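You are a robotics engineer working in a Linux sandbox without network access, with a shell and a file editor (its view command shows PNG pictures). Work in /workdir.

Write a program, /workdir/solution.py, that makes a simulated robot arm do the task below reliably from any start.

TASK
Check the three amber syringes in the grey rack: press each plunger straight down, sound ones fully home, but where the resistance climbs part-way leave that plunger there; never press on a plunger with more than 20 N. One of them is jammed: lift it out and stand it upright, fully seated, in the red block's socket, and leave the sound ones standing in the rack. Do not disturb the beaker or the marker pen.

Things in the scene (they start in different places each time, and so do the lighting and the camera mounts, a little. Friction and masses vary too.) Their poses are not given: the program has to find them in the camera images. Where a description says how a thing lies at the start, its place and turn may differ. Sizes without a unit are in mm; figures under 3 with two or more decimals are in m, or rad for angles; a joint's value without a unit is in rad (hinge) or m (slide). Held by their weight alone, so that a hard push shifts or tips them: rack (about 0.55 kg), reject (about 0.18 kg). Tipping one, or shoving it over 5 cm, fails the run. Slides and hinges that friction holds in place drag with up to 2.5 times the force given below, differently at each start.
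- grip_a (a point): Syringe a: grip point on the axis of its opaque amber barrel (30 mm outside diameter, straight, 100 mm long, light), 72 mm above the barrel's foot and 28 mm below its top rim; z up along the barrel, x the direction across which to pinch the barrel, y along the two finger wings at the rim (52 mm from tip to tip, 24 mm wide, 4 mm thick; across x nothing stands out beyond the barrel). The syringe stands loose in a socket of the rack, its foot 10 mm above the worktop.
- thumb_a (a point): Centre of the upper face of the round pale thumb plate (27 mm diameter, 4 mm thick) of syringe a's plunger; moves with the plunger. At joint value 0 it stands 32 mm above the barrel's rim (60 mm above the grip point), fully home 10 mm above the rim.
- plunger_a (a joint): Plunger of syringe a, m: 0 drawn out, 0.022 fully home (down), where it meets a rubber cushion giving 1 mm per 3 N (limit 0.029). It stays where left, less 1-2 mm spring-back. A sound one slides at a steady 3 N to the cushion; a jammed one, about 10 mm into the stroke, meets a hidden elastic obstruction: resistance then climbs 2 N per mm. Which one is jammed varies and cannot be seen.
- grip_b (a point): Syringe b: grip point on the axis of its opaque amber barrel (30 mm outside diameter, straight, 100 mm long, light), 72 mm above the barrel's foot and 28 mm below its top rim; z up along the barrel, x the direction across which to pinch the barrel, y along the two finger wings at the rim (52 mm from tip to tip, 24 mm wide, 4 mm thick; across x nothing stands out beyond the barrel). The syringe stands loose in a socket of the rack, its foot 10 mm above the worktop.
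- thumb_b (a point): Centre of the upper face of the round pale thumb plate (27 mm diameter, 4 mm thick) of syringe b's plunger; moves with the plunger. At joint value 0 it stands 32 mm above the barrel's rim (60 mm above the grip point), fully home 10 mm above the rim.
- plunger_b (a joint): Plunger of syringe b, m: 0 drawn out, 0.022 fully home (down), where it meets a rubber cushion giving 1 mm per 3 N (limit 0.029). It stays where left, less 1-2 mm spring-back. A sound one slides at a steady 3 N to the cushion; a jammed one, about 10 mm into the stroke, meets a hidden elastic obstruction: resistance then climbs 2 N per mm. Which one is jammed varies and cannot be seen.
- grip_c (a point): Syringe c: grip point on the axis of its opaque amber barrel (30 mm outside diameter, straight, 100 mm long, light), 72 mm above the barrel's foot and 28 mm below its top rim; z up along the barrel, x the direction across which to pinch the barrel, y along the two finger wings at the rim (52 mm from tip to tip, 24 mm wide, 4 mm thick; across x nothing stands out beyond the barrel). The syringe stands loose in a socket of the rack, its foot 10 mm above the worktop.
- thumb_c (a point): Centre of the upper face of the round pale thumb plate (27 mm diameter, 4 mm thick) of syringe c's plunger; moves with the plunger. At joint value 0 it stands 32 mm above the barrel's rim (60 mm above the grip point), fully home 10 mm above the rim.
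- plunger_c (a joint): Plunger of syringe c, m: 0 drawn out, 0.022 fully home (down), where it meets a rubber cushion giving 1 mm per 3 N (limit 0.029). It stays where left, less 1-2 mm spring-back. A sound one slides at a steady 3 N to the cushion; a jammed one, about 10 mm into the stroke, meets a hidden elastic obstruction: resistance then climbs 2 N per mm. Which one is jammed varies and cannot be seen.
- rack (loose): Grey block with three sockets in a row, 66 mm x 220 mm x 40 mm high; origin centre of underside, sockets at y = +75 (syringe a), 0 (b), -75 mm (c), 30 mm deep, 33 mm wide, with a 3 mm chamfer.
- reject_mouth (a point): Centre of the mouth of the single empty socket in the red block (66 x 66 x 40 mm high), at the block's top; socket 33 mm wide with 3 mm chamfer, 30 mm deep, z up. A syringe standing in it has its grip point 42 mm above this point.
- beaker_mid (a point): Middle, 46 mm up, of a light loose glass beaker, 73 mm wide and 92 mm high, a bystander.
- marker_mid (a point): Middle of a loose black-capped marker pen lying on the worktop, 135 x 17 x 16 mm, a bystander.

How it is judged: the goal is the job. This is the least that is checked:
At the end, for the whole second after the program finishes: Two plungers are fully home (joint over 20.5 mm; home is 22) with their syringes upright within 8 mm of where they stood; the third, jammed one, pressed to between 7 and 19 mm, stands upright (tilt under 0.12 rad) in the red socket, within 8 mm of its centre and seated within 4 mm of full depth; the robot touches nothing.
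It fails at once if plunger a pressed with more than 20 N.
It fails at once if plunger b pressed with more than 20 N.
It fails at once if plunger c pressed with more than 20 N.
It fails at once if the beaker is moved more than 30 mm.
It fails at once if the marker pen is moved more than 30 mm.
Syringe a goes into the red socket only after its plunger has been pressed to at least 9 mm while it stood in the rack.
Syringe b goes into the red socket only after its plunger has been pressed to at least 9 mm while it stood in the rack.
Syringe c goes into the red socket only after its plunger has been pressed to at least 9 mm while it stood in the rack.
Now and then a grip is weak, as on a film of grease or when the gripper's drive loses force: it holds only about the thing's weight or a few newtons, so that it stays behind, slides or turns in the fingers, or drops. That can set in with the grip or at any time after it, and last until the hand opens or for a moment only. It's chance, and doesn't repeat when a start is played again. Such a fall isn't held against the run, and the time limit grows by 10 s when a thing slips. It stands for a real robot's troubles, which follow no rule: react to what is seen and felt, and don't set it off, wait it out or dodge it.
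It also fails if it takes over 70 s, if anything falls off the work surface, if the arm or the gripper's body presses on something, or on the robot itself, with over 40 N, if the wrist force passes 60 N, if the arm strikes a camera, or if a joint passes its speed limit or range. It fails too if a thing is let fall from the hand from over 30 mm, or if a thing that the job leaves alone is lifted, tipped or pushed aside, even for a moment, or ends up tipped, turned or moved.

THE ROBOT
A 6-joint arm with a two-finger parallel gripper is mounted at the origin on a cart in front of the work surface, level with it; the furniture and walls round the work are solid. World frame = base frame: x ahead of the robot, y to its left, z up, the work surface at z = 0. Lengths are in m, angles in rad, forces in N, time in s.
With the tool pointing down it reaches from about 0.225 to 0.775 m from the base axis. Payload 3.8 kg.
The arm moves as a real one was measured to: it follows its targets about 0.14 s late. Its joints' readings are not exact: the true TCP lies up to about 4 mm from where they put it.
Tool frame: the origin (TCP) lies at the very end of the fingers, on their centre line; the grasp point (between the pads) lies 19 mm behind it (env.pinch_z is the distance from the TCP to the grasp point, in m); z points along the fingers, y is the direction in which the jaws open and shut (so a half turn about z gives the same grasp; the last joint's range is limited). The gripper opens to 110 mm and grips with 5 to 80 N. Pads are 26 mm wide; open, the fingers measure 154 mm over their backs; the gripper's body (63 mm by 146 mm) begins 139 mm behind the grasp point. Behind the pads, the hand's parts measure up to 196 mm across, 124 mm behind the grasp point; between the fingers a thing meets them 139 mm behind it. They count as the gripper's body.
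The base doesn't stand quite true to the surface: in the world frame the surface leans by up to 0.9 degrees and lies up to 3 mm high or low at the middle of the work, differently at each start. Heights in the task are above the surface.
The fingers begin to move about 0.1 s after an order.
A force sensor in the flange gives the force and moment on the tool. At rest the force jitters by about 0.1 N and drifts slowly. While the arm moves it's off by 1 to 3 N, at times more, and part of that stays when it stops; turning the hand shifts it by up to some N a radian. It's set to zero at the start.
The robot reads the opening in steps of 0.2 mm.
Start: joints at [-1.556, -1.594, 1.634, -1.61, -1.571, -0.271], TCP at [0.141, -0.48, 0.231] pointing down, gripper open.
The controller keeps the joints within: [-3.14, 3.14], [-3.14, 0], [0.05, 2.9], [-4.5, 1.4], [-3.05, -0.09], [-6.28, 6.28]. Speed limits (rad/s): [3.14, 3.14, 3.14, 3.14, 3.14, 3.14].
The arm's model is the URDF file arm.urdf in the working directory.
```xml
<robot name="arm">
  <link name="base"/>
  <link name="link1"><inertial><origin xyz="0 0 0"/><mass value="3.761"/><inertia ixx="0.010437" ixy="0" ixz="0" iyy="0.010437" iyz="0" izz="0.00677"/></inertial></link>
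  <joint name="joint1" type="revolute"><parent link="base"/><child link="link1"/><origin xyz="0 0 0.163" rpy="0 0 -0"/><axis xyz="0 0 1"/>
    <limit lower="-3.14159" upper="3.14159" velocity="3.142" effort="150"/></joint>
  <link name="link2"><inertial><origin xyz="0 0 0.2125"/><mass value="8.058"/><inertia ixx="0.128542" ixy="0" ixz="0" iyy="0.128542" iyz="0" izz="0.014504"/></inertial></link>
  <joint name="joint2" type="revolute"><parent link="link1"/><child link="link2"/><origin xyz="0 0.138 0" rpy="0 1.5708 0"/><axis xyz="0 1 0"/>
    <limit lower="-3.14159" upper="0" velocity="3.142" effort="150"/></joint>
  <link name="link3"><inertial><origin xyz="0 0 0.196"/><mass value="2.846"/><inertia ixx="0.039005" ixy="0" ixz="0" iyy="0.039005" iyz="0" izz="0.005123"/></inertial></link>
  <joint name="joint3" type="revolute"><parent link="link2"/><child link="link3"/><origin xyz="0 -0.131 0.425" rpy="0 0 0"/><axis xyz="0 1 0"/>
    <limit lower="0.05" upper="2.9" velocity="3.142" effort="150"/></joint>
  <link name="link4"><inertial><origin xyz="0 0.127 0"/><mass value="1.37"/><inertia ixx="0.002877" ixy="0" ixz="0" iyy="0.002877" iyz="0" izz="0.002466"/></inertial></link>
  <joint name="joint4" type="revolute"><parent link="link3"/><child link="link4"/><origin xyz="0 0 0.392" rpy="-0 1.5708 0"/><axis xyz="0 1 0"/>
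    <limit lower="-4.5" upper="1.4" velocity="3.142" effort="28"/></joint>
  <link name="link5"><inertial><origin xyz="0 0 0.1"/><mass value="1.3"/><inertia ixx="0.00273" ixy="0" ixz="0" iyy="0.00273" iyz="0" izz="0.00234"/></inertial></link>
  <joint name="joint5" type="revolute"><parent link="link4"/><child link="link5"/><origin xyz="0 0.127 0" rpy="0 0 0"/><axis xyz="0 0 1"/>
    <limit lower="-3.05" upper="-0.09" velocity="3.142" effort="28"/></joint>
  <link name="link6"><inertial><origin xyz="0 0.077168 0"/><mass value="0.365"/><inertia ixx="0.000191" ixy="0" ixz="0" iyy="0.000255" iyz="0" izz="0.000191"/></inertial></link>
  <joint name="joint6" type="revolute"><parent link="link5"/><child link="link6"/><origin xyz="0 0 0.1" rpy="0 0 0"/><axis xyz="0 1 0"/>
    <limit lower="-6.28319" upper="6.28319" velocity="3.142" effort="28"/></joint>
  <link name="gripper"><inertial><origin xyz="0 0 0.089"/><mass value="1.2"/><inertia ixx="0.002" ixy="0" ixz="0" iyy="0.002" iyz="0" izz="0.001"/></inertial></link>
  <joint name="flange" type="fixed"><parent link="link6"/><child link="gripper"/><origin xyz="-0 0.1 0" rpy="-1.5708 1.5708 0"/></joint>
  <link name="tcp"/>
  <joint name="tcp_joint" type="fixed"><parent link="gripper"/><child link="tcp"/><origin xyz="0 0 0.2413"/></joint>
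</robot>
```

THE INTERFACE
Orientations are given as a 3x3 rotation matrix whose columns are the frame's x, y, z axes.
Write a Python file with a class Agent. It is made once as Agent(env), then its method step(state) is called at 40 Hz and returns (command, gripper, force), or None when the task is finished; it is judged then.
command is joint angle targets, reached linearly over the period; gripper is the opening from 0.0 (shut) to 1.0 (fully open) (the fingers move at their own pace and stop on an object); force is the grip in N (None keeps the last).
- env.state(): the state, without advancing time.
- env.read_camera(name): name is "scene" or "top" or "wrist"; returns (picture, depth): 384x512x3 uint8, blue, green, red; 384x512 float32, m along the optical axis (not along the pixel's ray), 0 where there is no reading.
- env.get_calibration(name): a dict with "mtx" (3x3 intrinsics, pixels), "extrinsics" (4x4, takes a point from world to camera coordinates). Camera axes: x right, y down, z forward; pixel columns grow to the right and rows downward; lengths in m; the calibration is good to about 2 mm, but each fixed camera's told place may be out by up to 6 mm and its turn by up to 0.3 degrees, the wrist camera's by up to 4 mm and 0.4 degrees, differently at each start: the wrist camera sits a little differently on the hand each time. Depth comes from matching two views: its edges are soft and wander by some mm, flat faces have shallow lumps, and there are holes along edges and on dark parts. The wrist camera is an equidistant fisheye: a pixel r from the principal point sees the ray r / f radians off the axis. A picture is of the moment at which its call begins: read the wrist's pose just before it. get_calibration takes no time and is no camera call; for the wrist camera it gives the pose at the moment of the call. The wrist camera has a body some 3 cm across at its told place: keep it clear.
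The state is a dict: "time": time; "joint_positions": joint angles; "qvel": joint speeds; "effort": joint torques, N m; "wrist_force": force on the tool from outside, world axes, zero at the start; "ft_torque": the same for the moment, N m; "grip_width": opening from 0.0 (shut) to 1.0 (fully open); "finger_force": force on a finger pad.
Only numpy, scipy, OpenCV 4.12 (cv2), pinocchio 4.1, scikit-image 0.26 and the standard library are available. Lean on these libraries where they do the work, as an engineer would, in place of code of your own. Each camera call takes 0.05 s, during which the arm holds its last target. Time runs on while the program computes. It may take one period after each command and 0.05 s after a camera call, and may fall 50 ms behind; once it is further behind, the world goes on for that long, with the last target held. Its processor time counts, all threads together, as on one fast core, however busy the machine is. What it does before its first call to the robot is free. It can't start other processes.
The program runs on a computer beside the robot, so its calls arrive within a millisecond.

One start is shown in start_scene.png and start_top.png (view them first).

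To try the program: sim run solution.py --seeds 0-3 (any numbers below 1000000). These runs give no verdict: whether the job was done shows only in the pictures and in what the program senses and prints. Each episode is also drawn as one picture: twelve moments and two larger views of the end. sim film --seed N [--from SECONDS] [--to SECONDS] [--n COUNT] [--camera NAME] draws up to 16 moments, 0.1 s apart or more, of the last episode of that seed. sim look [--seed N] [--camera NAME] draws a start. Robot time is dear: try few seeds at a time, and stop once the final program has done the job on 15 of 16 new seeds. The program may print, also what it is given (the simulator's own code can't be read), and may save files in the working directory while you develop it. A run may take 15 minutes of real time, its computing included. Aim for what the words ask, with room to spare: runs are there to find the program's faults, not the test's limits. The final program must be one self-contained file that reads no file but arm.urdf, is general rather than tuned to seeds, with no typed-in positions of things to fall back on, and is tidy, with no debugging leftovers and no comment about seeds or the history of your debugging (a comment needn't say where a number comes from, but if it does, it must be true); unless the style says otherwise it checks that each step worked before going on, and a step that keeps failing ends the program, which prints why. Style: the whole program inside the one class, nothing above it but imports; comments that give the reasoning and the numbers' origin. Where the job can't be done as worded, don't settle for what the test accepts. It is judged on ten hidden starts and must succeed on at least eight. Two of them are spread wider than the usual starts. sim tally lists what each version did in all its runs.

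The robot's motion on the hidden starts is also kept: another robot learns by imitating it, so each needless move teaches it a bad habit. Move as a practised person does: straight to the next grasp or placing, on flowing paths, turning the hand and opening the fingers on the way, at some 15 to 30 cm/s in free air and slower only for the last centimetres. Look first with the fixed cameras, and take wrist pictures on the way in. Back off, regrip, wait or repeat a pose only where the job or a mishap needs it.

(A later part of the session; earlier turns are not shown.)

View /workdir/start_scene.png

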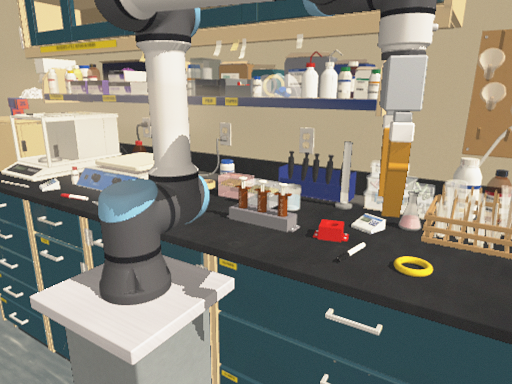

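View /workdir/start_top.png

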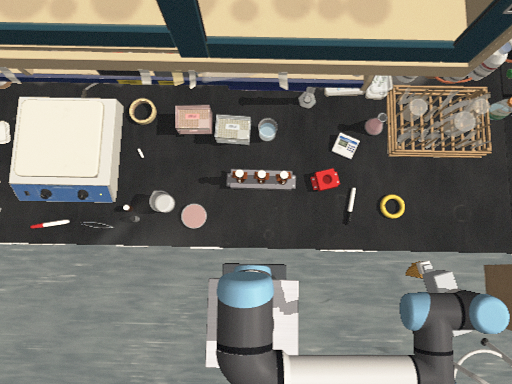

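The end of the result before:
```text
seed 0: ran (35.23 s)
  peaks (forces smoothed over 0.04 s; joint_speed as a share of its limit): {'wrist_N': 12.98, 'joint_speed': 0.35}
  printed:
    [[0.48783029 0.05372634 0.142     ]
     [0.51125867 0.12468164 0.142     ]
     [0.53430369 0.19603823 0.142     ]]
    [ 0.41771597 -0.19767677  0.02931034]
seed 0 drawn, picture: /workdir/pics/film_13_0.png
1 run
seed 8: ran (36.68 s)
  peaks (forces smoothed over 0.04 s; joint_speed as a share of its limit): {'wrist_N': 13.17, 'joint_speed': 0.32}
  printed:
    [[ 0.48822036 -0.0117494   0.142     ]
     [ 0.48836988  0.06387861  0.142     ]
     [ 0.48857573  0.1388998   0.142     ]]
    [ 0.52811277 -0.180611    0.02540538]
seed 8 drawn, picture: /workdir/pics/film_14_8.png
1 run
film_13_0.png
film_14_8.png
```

```bash
cd /workdir/dev; cat > pl.py <<'E'
import numpy as np,cv2
def plot(t,series,W=1600,H=260):
    out=[]
    for name,ys in series:
        ys=np.array(ys,float).reshape(len(t),-1);lo,hi=ys.min(),ys.max()+1e-9
        im=np.full((H,W,3),255,np.uint8);X=lambda a:(70+(a-t[0])/(t[-1]-t[0])*(W-80));Y=lambda a:(H-15-(a-lo)/(hi-lo)*(H-30))
        for g in np.linspace(lo,hi,7): cv2.line(im,(70,int(Y(g))),(W,int(Y(g))),(220,)*3);cv2.putText(im,'%.2f'%g,(2,int(Y(g))),0,.4,0)
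        for g in range(int(t[0])+1,int(t[-1])+1): cv2.line(im,(int(X(g)),0),(int(X(g)),H),(220,)*3);cv2.putText(im,str(g),(int(X(g)),H-2),0,.4,0)
        for y,c in zip(ys.T,[(0,0,255),(0,160,0),(255,0,0),(0,0,0),(200,0,200),(0,160,200)]): cv2.polylines(im,[np.c_[X(t),Y(y)].astype(np.int32)],0,c,1,cv2.LINE_AA)
        cv2.putText(im,name,(80,14),0,.5,0);out.append(im)
    return np.vstack(out)
def col(z,a,b):
    return cv2.applyColorMap(np.uint8(np.clip((z-a)/(b-a),0,1)*255),cv2.COLORMAP_TURBO)
def grid(ims,n):
    ims=list(ims)
    while len(ims)%n: ims.append(ims[0]*0)
    return np.vstack([np.hstack(ims[i:i+n]) for i in range(0,len(ims),n)])
E
cat > v3.py <<'E'
import pickle;from pl import *
o=[];ims=[]
for k in (61992,27000):
    L,P=pickle.load(open(f'ex_{k}.pkl','rb'));g=lambda n:np.array([l[n] for l in L]);t=g('time')
    o.append(plot(t,[('F',g('wrist_force')),('z',np.c_[g('cmd')[:,2],g('p')[:,2]]*1e3),('grip',np.c_[g('grip_width')*110,g('finger_force')])]))
    ims+=[p[4] for p in P[1:13]]
    cv2.imwrite(f'w{k}.png',grid([p[4] for p in P[1:13]],3))
    i=np.where((t>9.5)&(t<17))[0][::5]
    if k==61992:
      for j in i: print('%.2f %.2f %.2f'%(t[j],g('cmd')[j,2]*1e3,g('p')[j,2]*1e3),g('wrist_force')[j].round(2))
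cv2.imwrite('a.png',np.vstack(o))
E
python3 v3.py
```

View /workdir/dev/a.png

View /workdir/dev/w61992.png

View /workdir/dev/w27000.png

View /workdir/pics/film_13_0.png

```text
9.53 140.25 142.15 [ 3.29 -1.71  4.03]
9.65 139.00 140.90 [ 3.09 -2.22  4.51]
9.78 137.75 139.65 [ 2.92 -1.98  4.43]
9.90 136.50 138.39 [ 2.83 -1.57  4.3 ]
10.03 135.25 137.15 [ 2.89 -1.56  3.76]
10.15 134.00 135.90 [ 3.24 -1.34  4.25]
10.28 132.75 134.65 [ 3.06 -2.02  4.44]
10.40 131.50 133.41 [ 2.97 -1.45  4.41]
10.53 130.25 132.15 [ 3.05 -1.56  4.3 ]
10.65 129.00 130.90 [ 3.37 -1.61  4.65]
10.78 127.75 129.64 [ 2.96 -1.56  4.53]
10.90 126.50 128.40 [ 3.28 -1.4   4.6 ]
11.03 125.25 127.15 [ 3.08 -1.49  4.41]
11.15 124.00 125.90 [ 2.84 -1.5   3.82]
11.28 122.75 124.64 [ 2.42 -1.56  4.11]
11.40 121.50 123.40 [ 2.76 -1.69  4.36]
11.53 120.25 122.16 [ 2.9  -1.6   4.62]
11.65 119.00 121.07 [ 3.02 -1.25  7.75]
11.78 117.75 120.02 [ 3.28 -1.58 10.04]
11.90 117.50 119.02 [ 3.48 -1.69 11.94]
12.03 117.50 118.63 [ 3.15 -1.76 12.72]
12.15 117.50 118.58 [ 3.34 -1.56 13.07]
12.28 118.30 118.57 [ 3.38 -1.87 12.91]
12.40 127.82 119.27 [ 2.84 -1.36  4.05]
12.53 145.13 126.09 [ 2.93 -0.85 -1.37]
12.65 158.79 141.01 [ 3.37 -1.41  0.1 ]
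12.78 162.00 154.91 [ 3.17 -1.32  0.11]
12.90 162.00 160.72 [ 3.11 -1.68  0.19]
13.03 162.00 161.81 [ 3.09 -3.25 -0.23]
13.15 162.00 161.98 [ 3.48 -3.06 -0.24]
13.28 162.00 162.06 [ 2.6  -1.91 -1.12]
13.40 162.00 162.06 [ 3.27 -1.37 -0.18]
13.53 162.00 162.01 [ 3.09 -0.57 -0.17]
13.65 162.00 162.00 [ 3.04 -1.41 -0.47]
13.78 162.00 161.97 [ 3.2  -1.87 -0.11]
13.95 161.50 161.99 [ 2.93 -1.7  -0.04]
14.07 160.25 161.61 [ 3.29 -1.72  0.08]
14.20 159.00 160.53 [ 3.26 -1.64  0.04]
14.32 157.75 159.30 [ 3.23 -1.59 -0.04]
14.45 156.50 158.06 [ 2.96 -1.87  0.1 ]
14.57 155.25 156.82 [ 3.12 -1.91  0.37]
14.70 154.00 155.56 [ 3.26 -1.83  0.16]
14.82 152.75 154.31 [ 3.05 -1.54  0.23]
14.95 151.50 153.05 [ 3.06 -1.74 -0.08]
15.07 150.25 151.80 [ 3.03 -1.68  0.41]
15.20 149.00 150.56 [ 2.86 -2.02  0.34]
15.32 147.75 149.32 [ 3.   -1.7   0.08]
15.45 146.50 148.08 [ 3.35 -1.48  0.28]
15.57 145.25 146.81 [ 3.03 -2.1   0.55]
15.70 144.00 145.57 [ 3.29 -1.59  0.3 ]
15.82 142.75 144.31 [ 3.23 -1.54 -0.11]
15.95 141.50 143.31 [ 3.17 -1.23  5.64]
16.07 140.25 142.37 [ 3.   -1.59  6.9 ]
16.20 139.00 141.14 [ 3.07 -1.84  6.4 ]
16.32 137.75 139.89 [ 2.81 -1.72  6.93]
16.45 136.50 138.65 [ 2.79 -1.73  6.55]
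16.57 135.25 137.39 [ 3.01 -1.58  6.57]
16.70 134.00 136.14 [ 2.85 -1.43  6.53]
16.82 132.75 134.89 [ 3.23 -1.55  7.1 ]
16.95 131.50 133.79 [ 3.22 -2.02  9.02]
```

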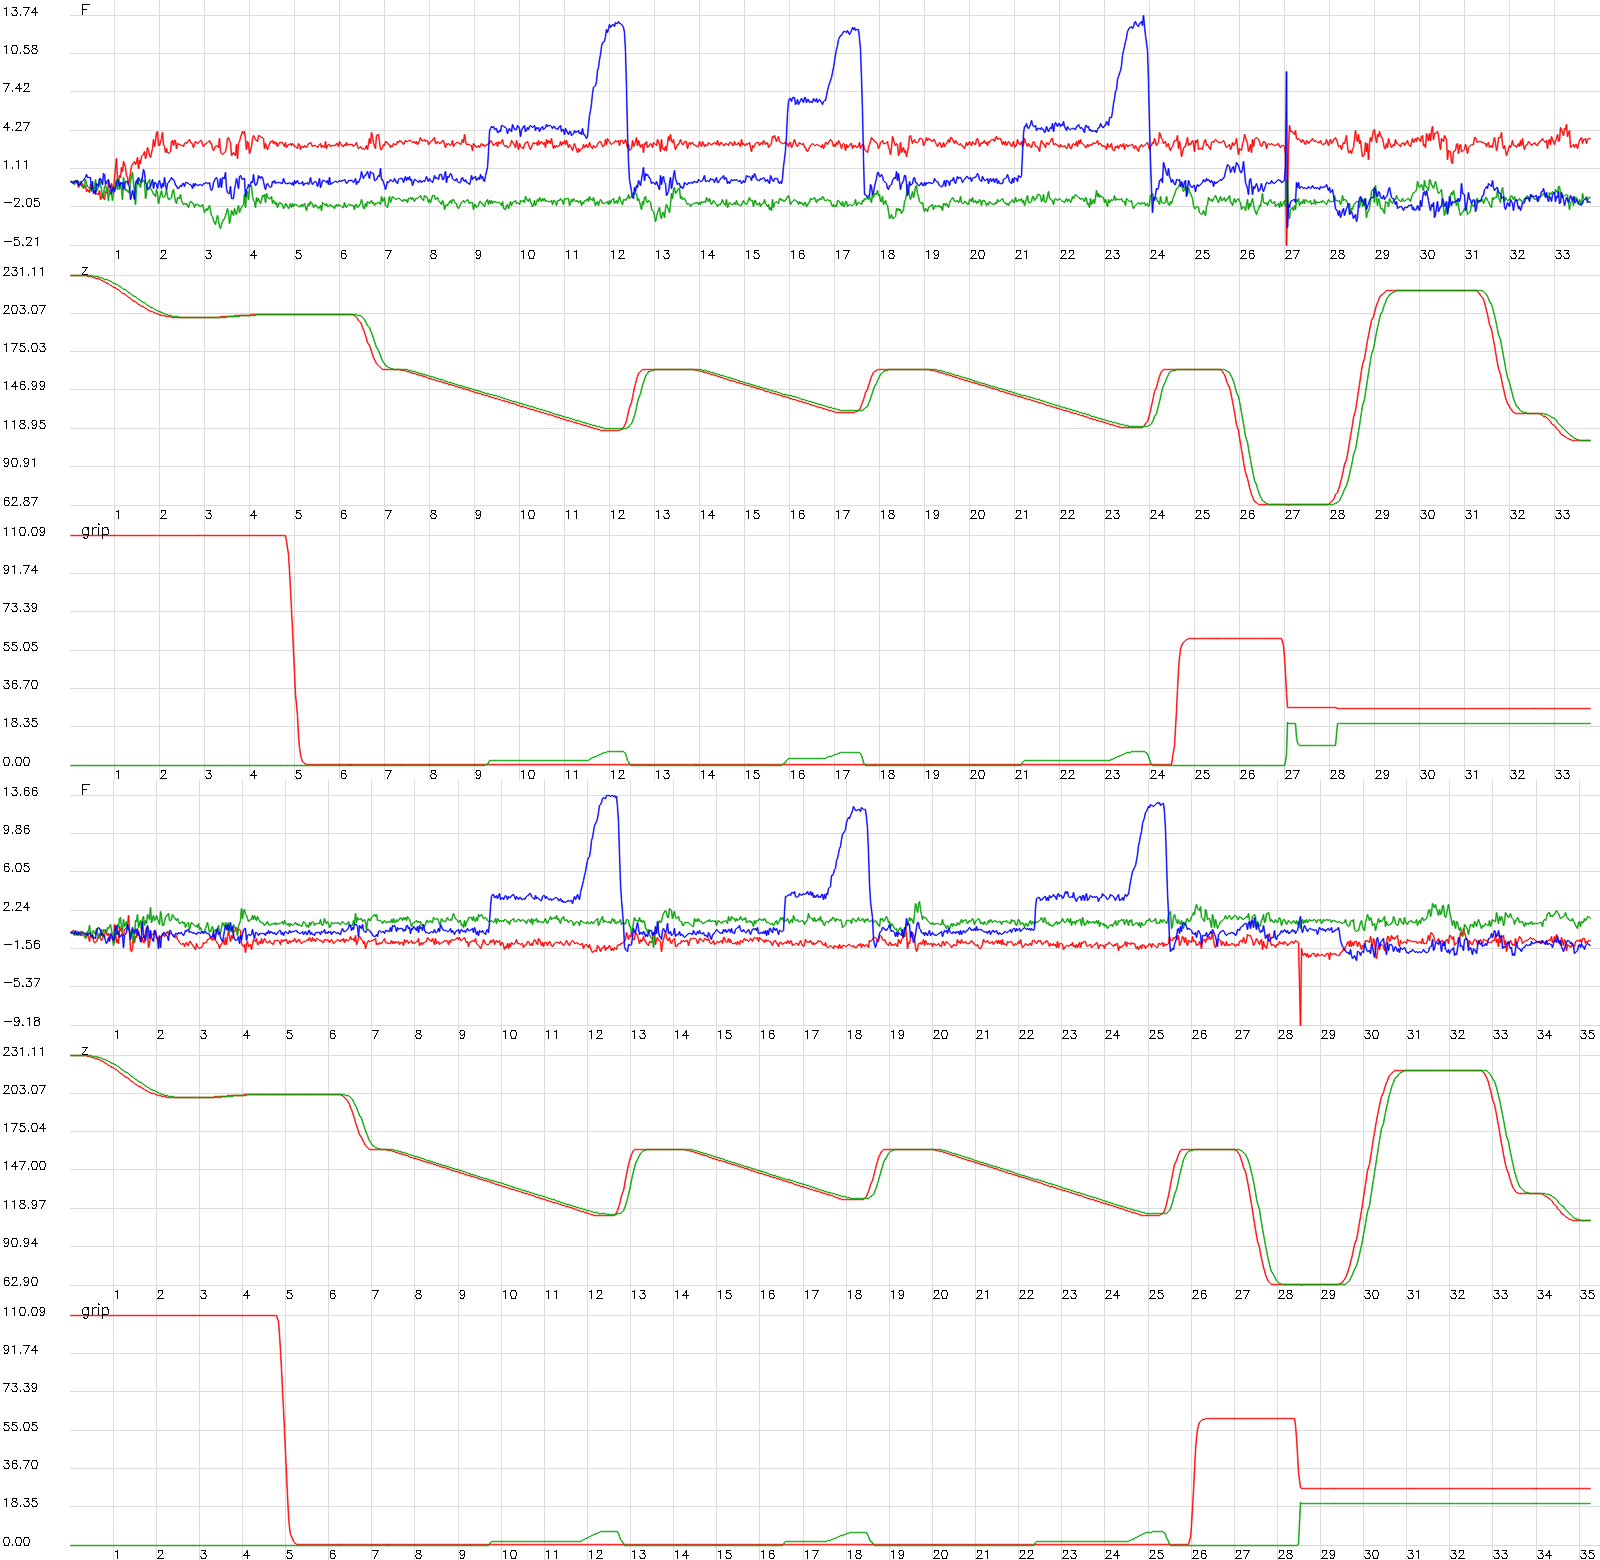

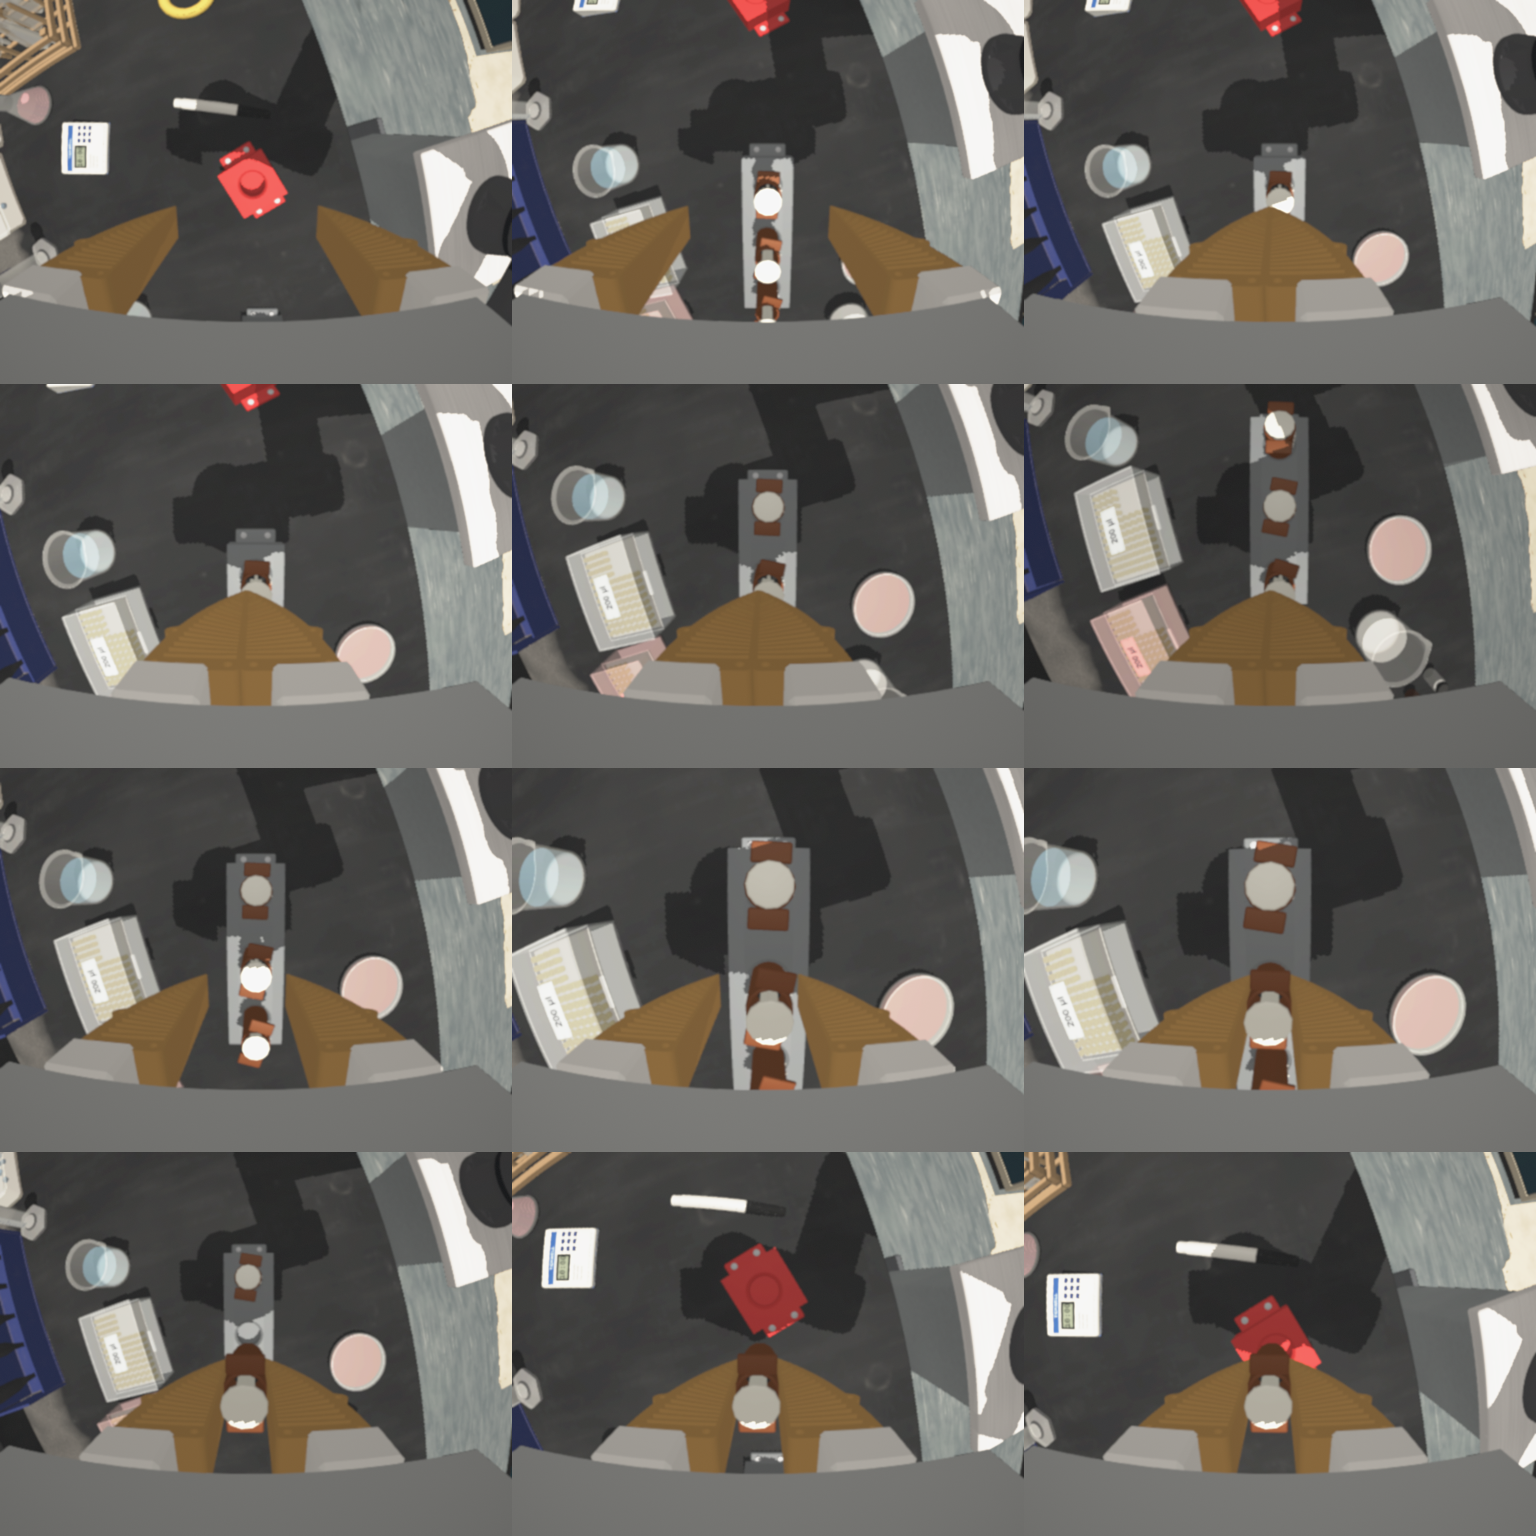

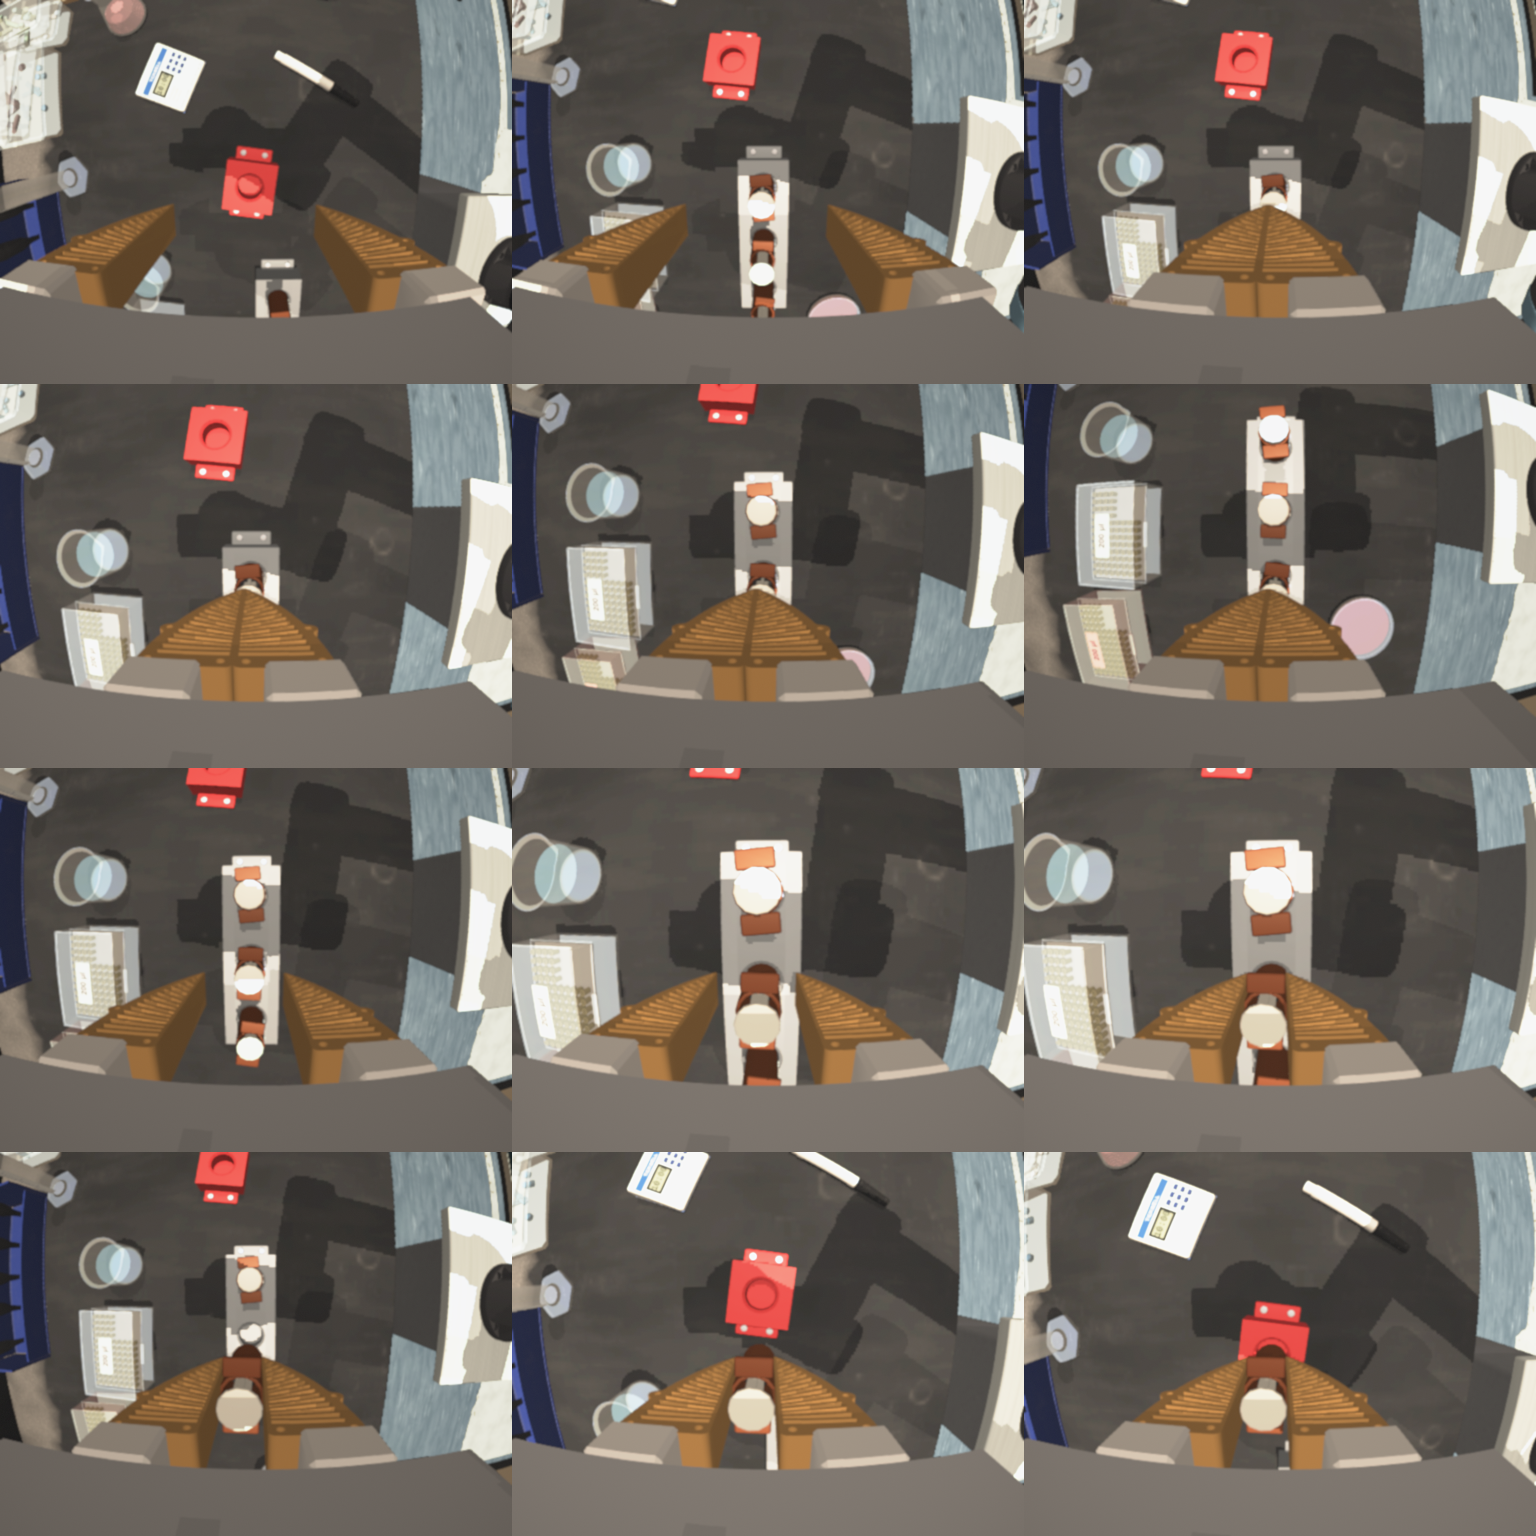

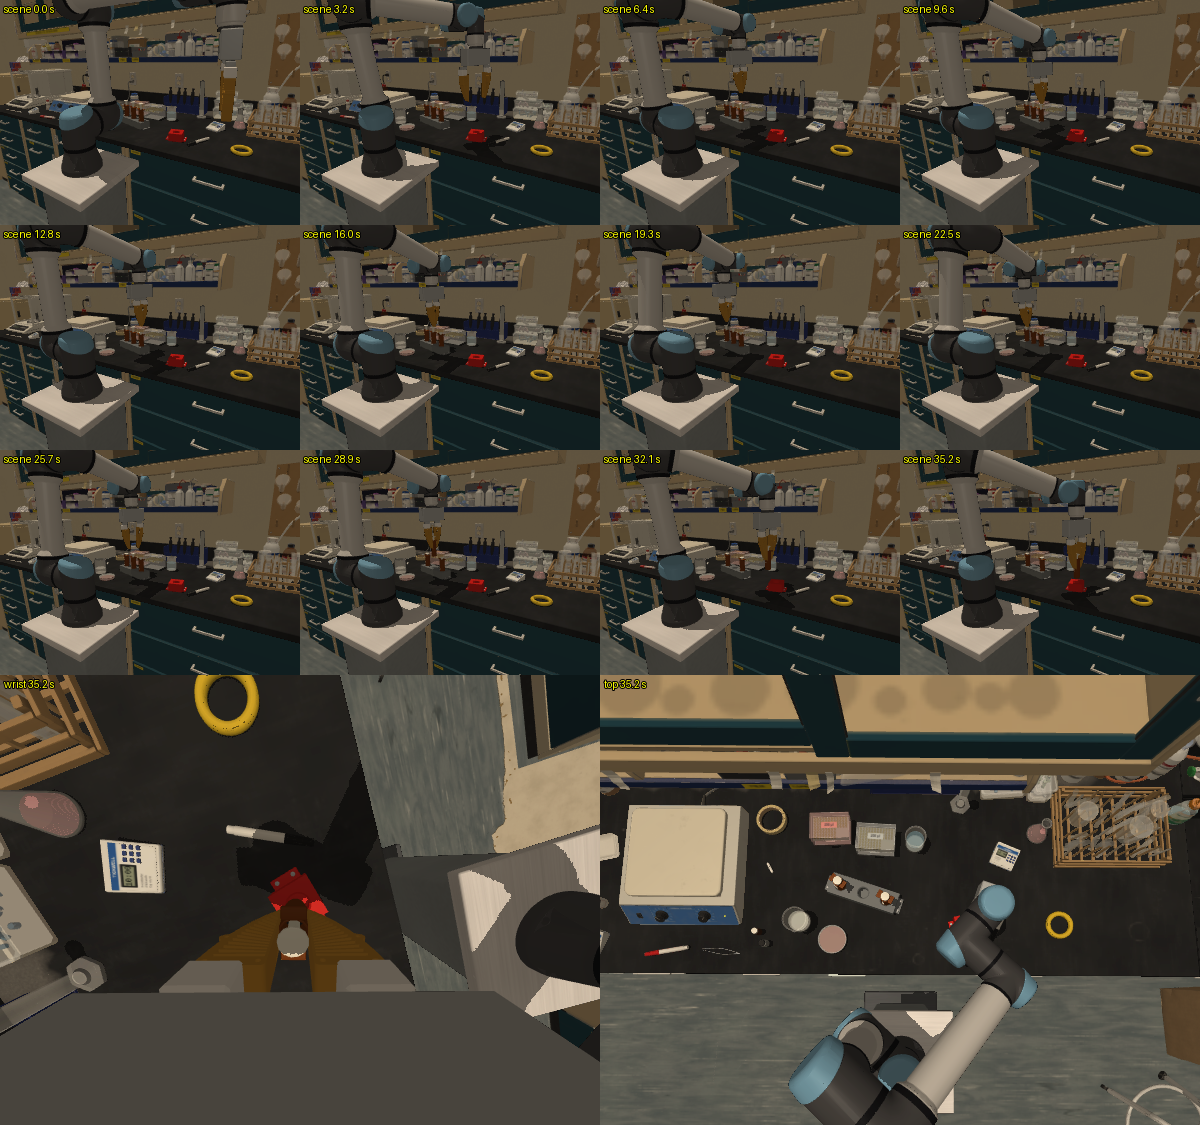

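```bash
cd /workdir/dev; cat > v4.py <<'E'
import pickle;from pl import *
np.set_printoptions(precision=4,suppress=True)
def cloud(c,z):
    K=c['mtx'];T=np.linalg.inv(c['extrinsics']);v,u=np.mgrid[:384,:512]
    x,y=(u-K[0,2])/K[0,0],(v-K[1,2])/K[1,1];r=np.hypot(x,y);s=np.tan(r)/r
    p=np.dstack([x*s*z,y*s*z,z]);return p@T[:3,:3].T+T[:3,3]
o=[];o2=[]
for k in (61992,27000):
    L,P=pickle.load(open(f'ex_{k}.pkl','rb'))
    for tag,st,T,c,im,z in P:
        if tag in('rackopen','near','down'):
            W=cloud(c,z);h=col(W[...,2],0,.16 if tag!='near' else .05);h[z==0]=0
            o+=[cv2.resize(a[90:300,190:320],None,fx=3,fy=3,interpolation=0) for a in (im,h)]
        if tag in('red','up'):
            W=(cloud(c,z)-T[:3,3])@T[:3,:3];m=(z>0)&(W[...,2]<.07)
            for a,b,mm in((1,2,m),(0,2,m&(abs(W[...,1])<(.008 if tag=='up' else .1)))):
                I=np.zeros((600,400,3),np.uint8);p=W[mm];u=(p[:,a]*2500+200).astype(int);v=(p[:,b]*2500+400).astype(int);kk=(u>=0)&(u<400)&(v>=0)&(v<600)
                I[::25]=50;I[:,::25]=50;I[400]=120;I[:,200]=120
                I[v[kk],u[kk]]=np.clip(im[mm][kk]*1.8,0,255);o2.append(I)
cv2.imwrite('a.png',grid(o,4));cv2.imwrite('b.png',grid(o2,4))
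D=[pickle.load(open(f's{i}.pkl','rb')) for i in range(12)]
cv2.imwrite('c.png',grid([d['wrist'][1][170:340] for d in D],3))
E
python3 v4.py
```

View /workdir/dev/a.png

View /workdir/dev/b.png

View /workdir/dev/c.png

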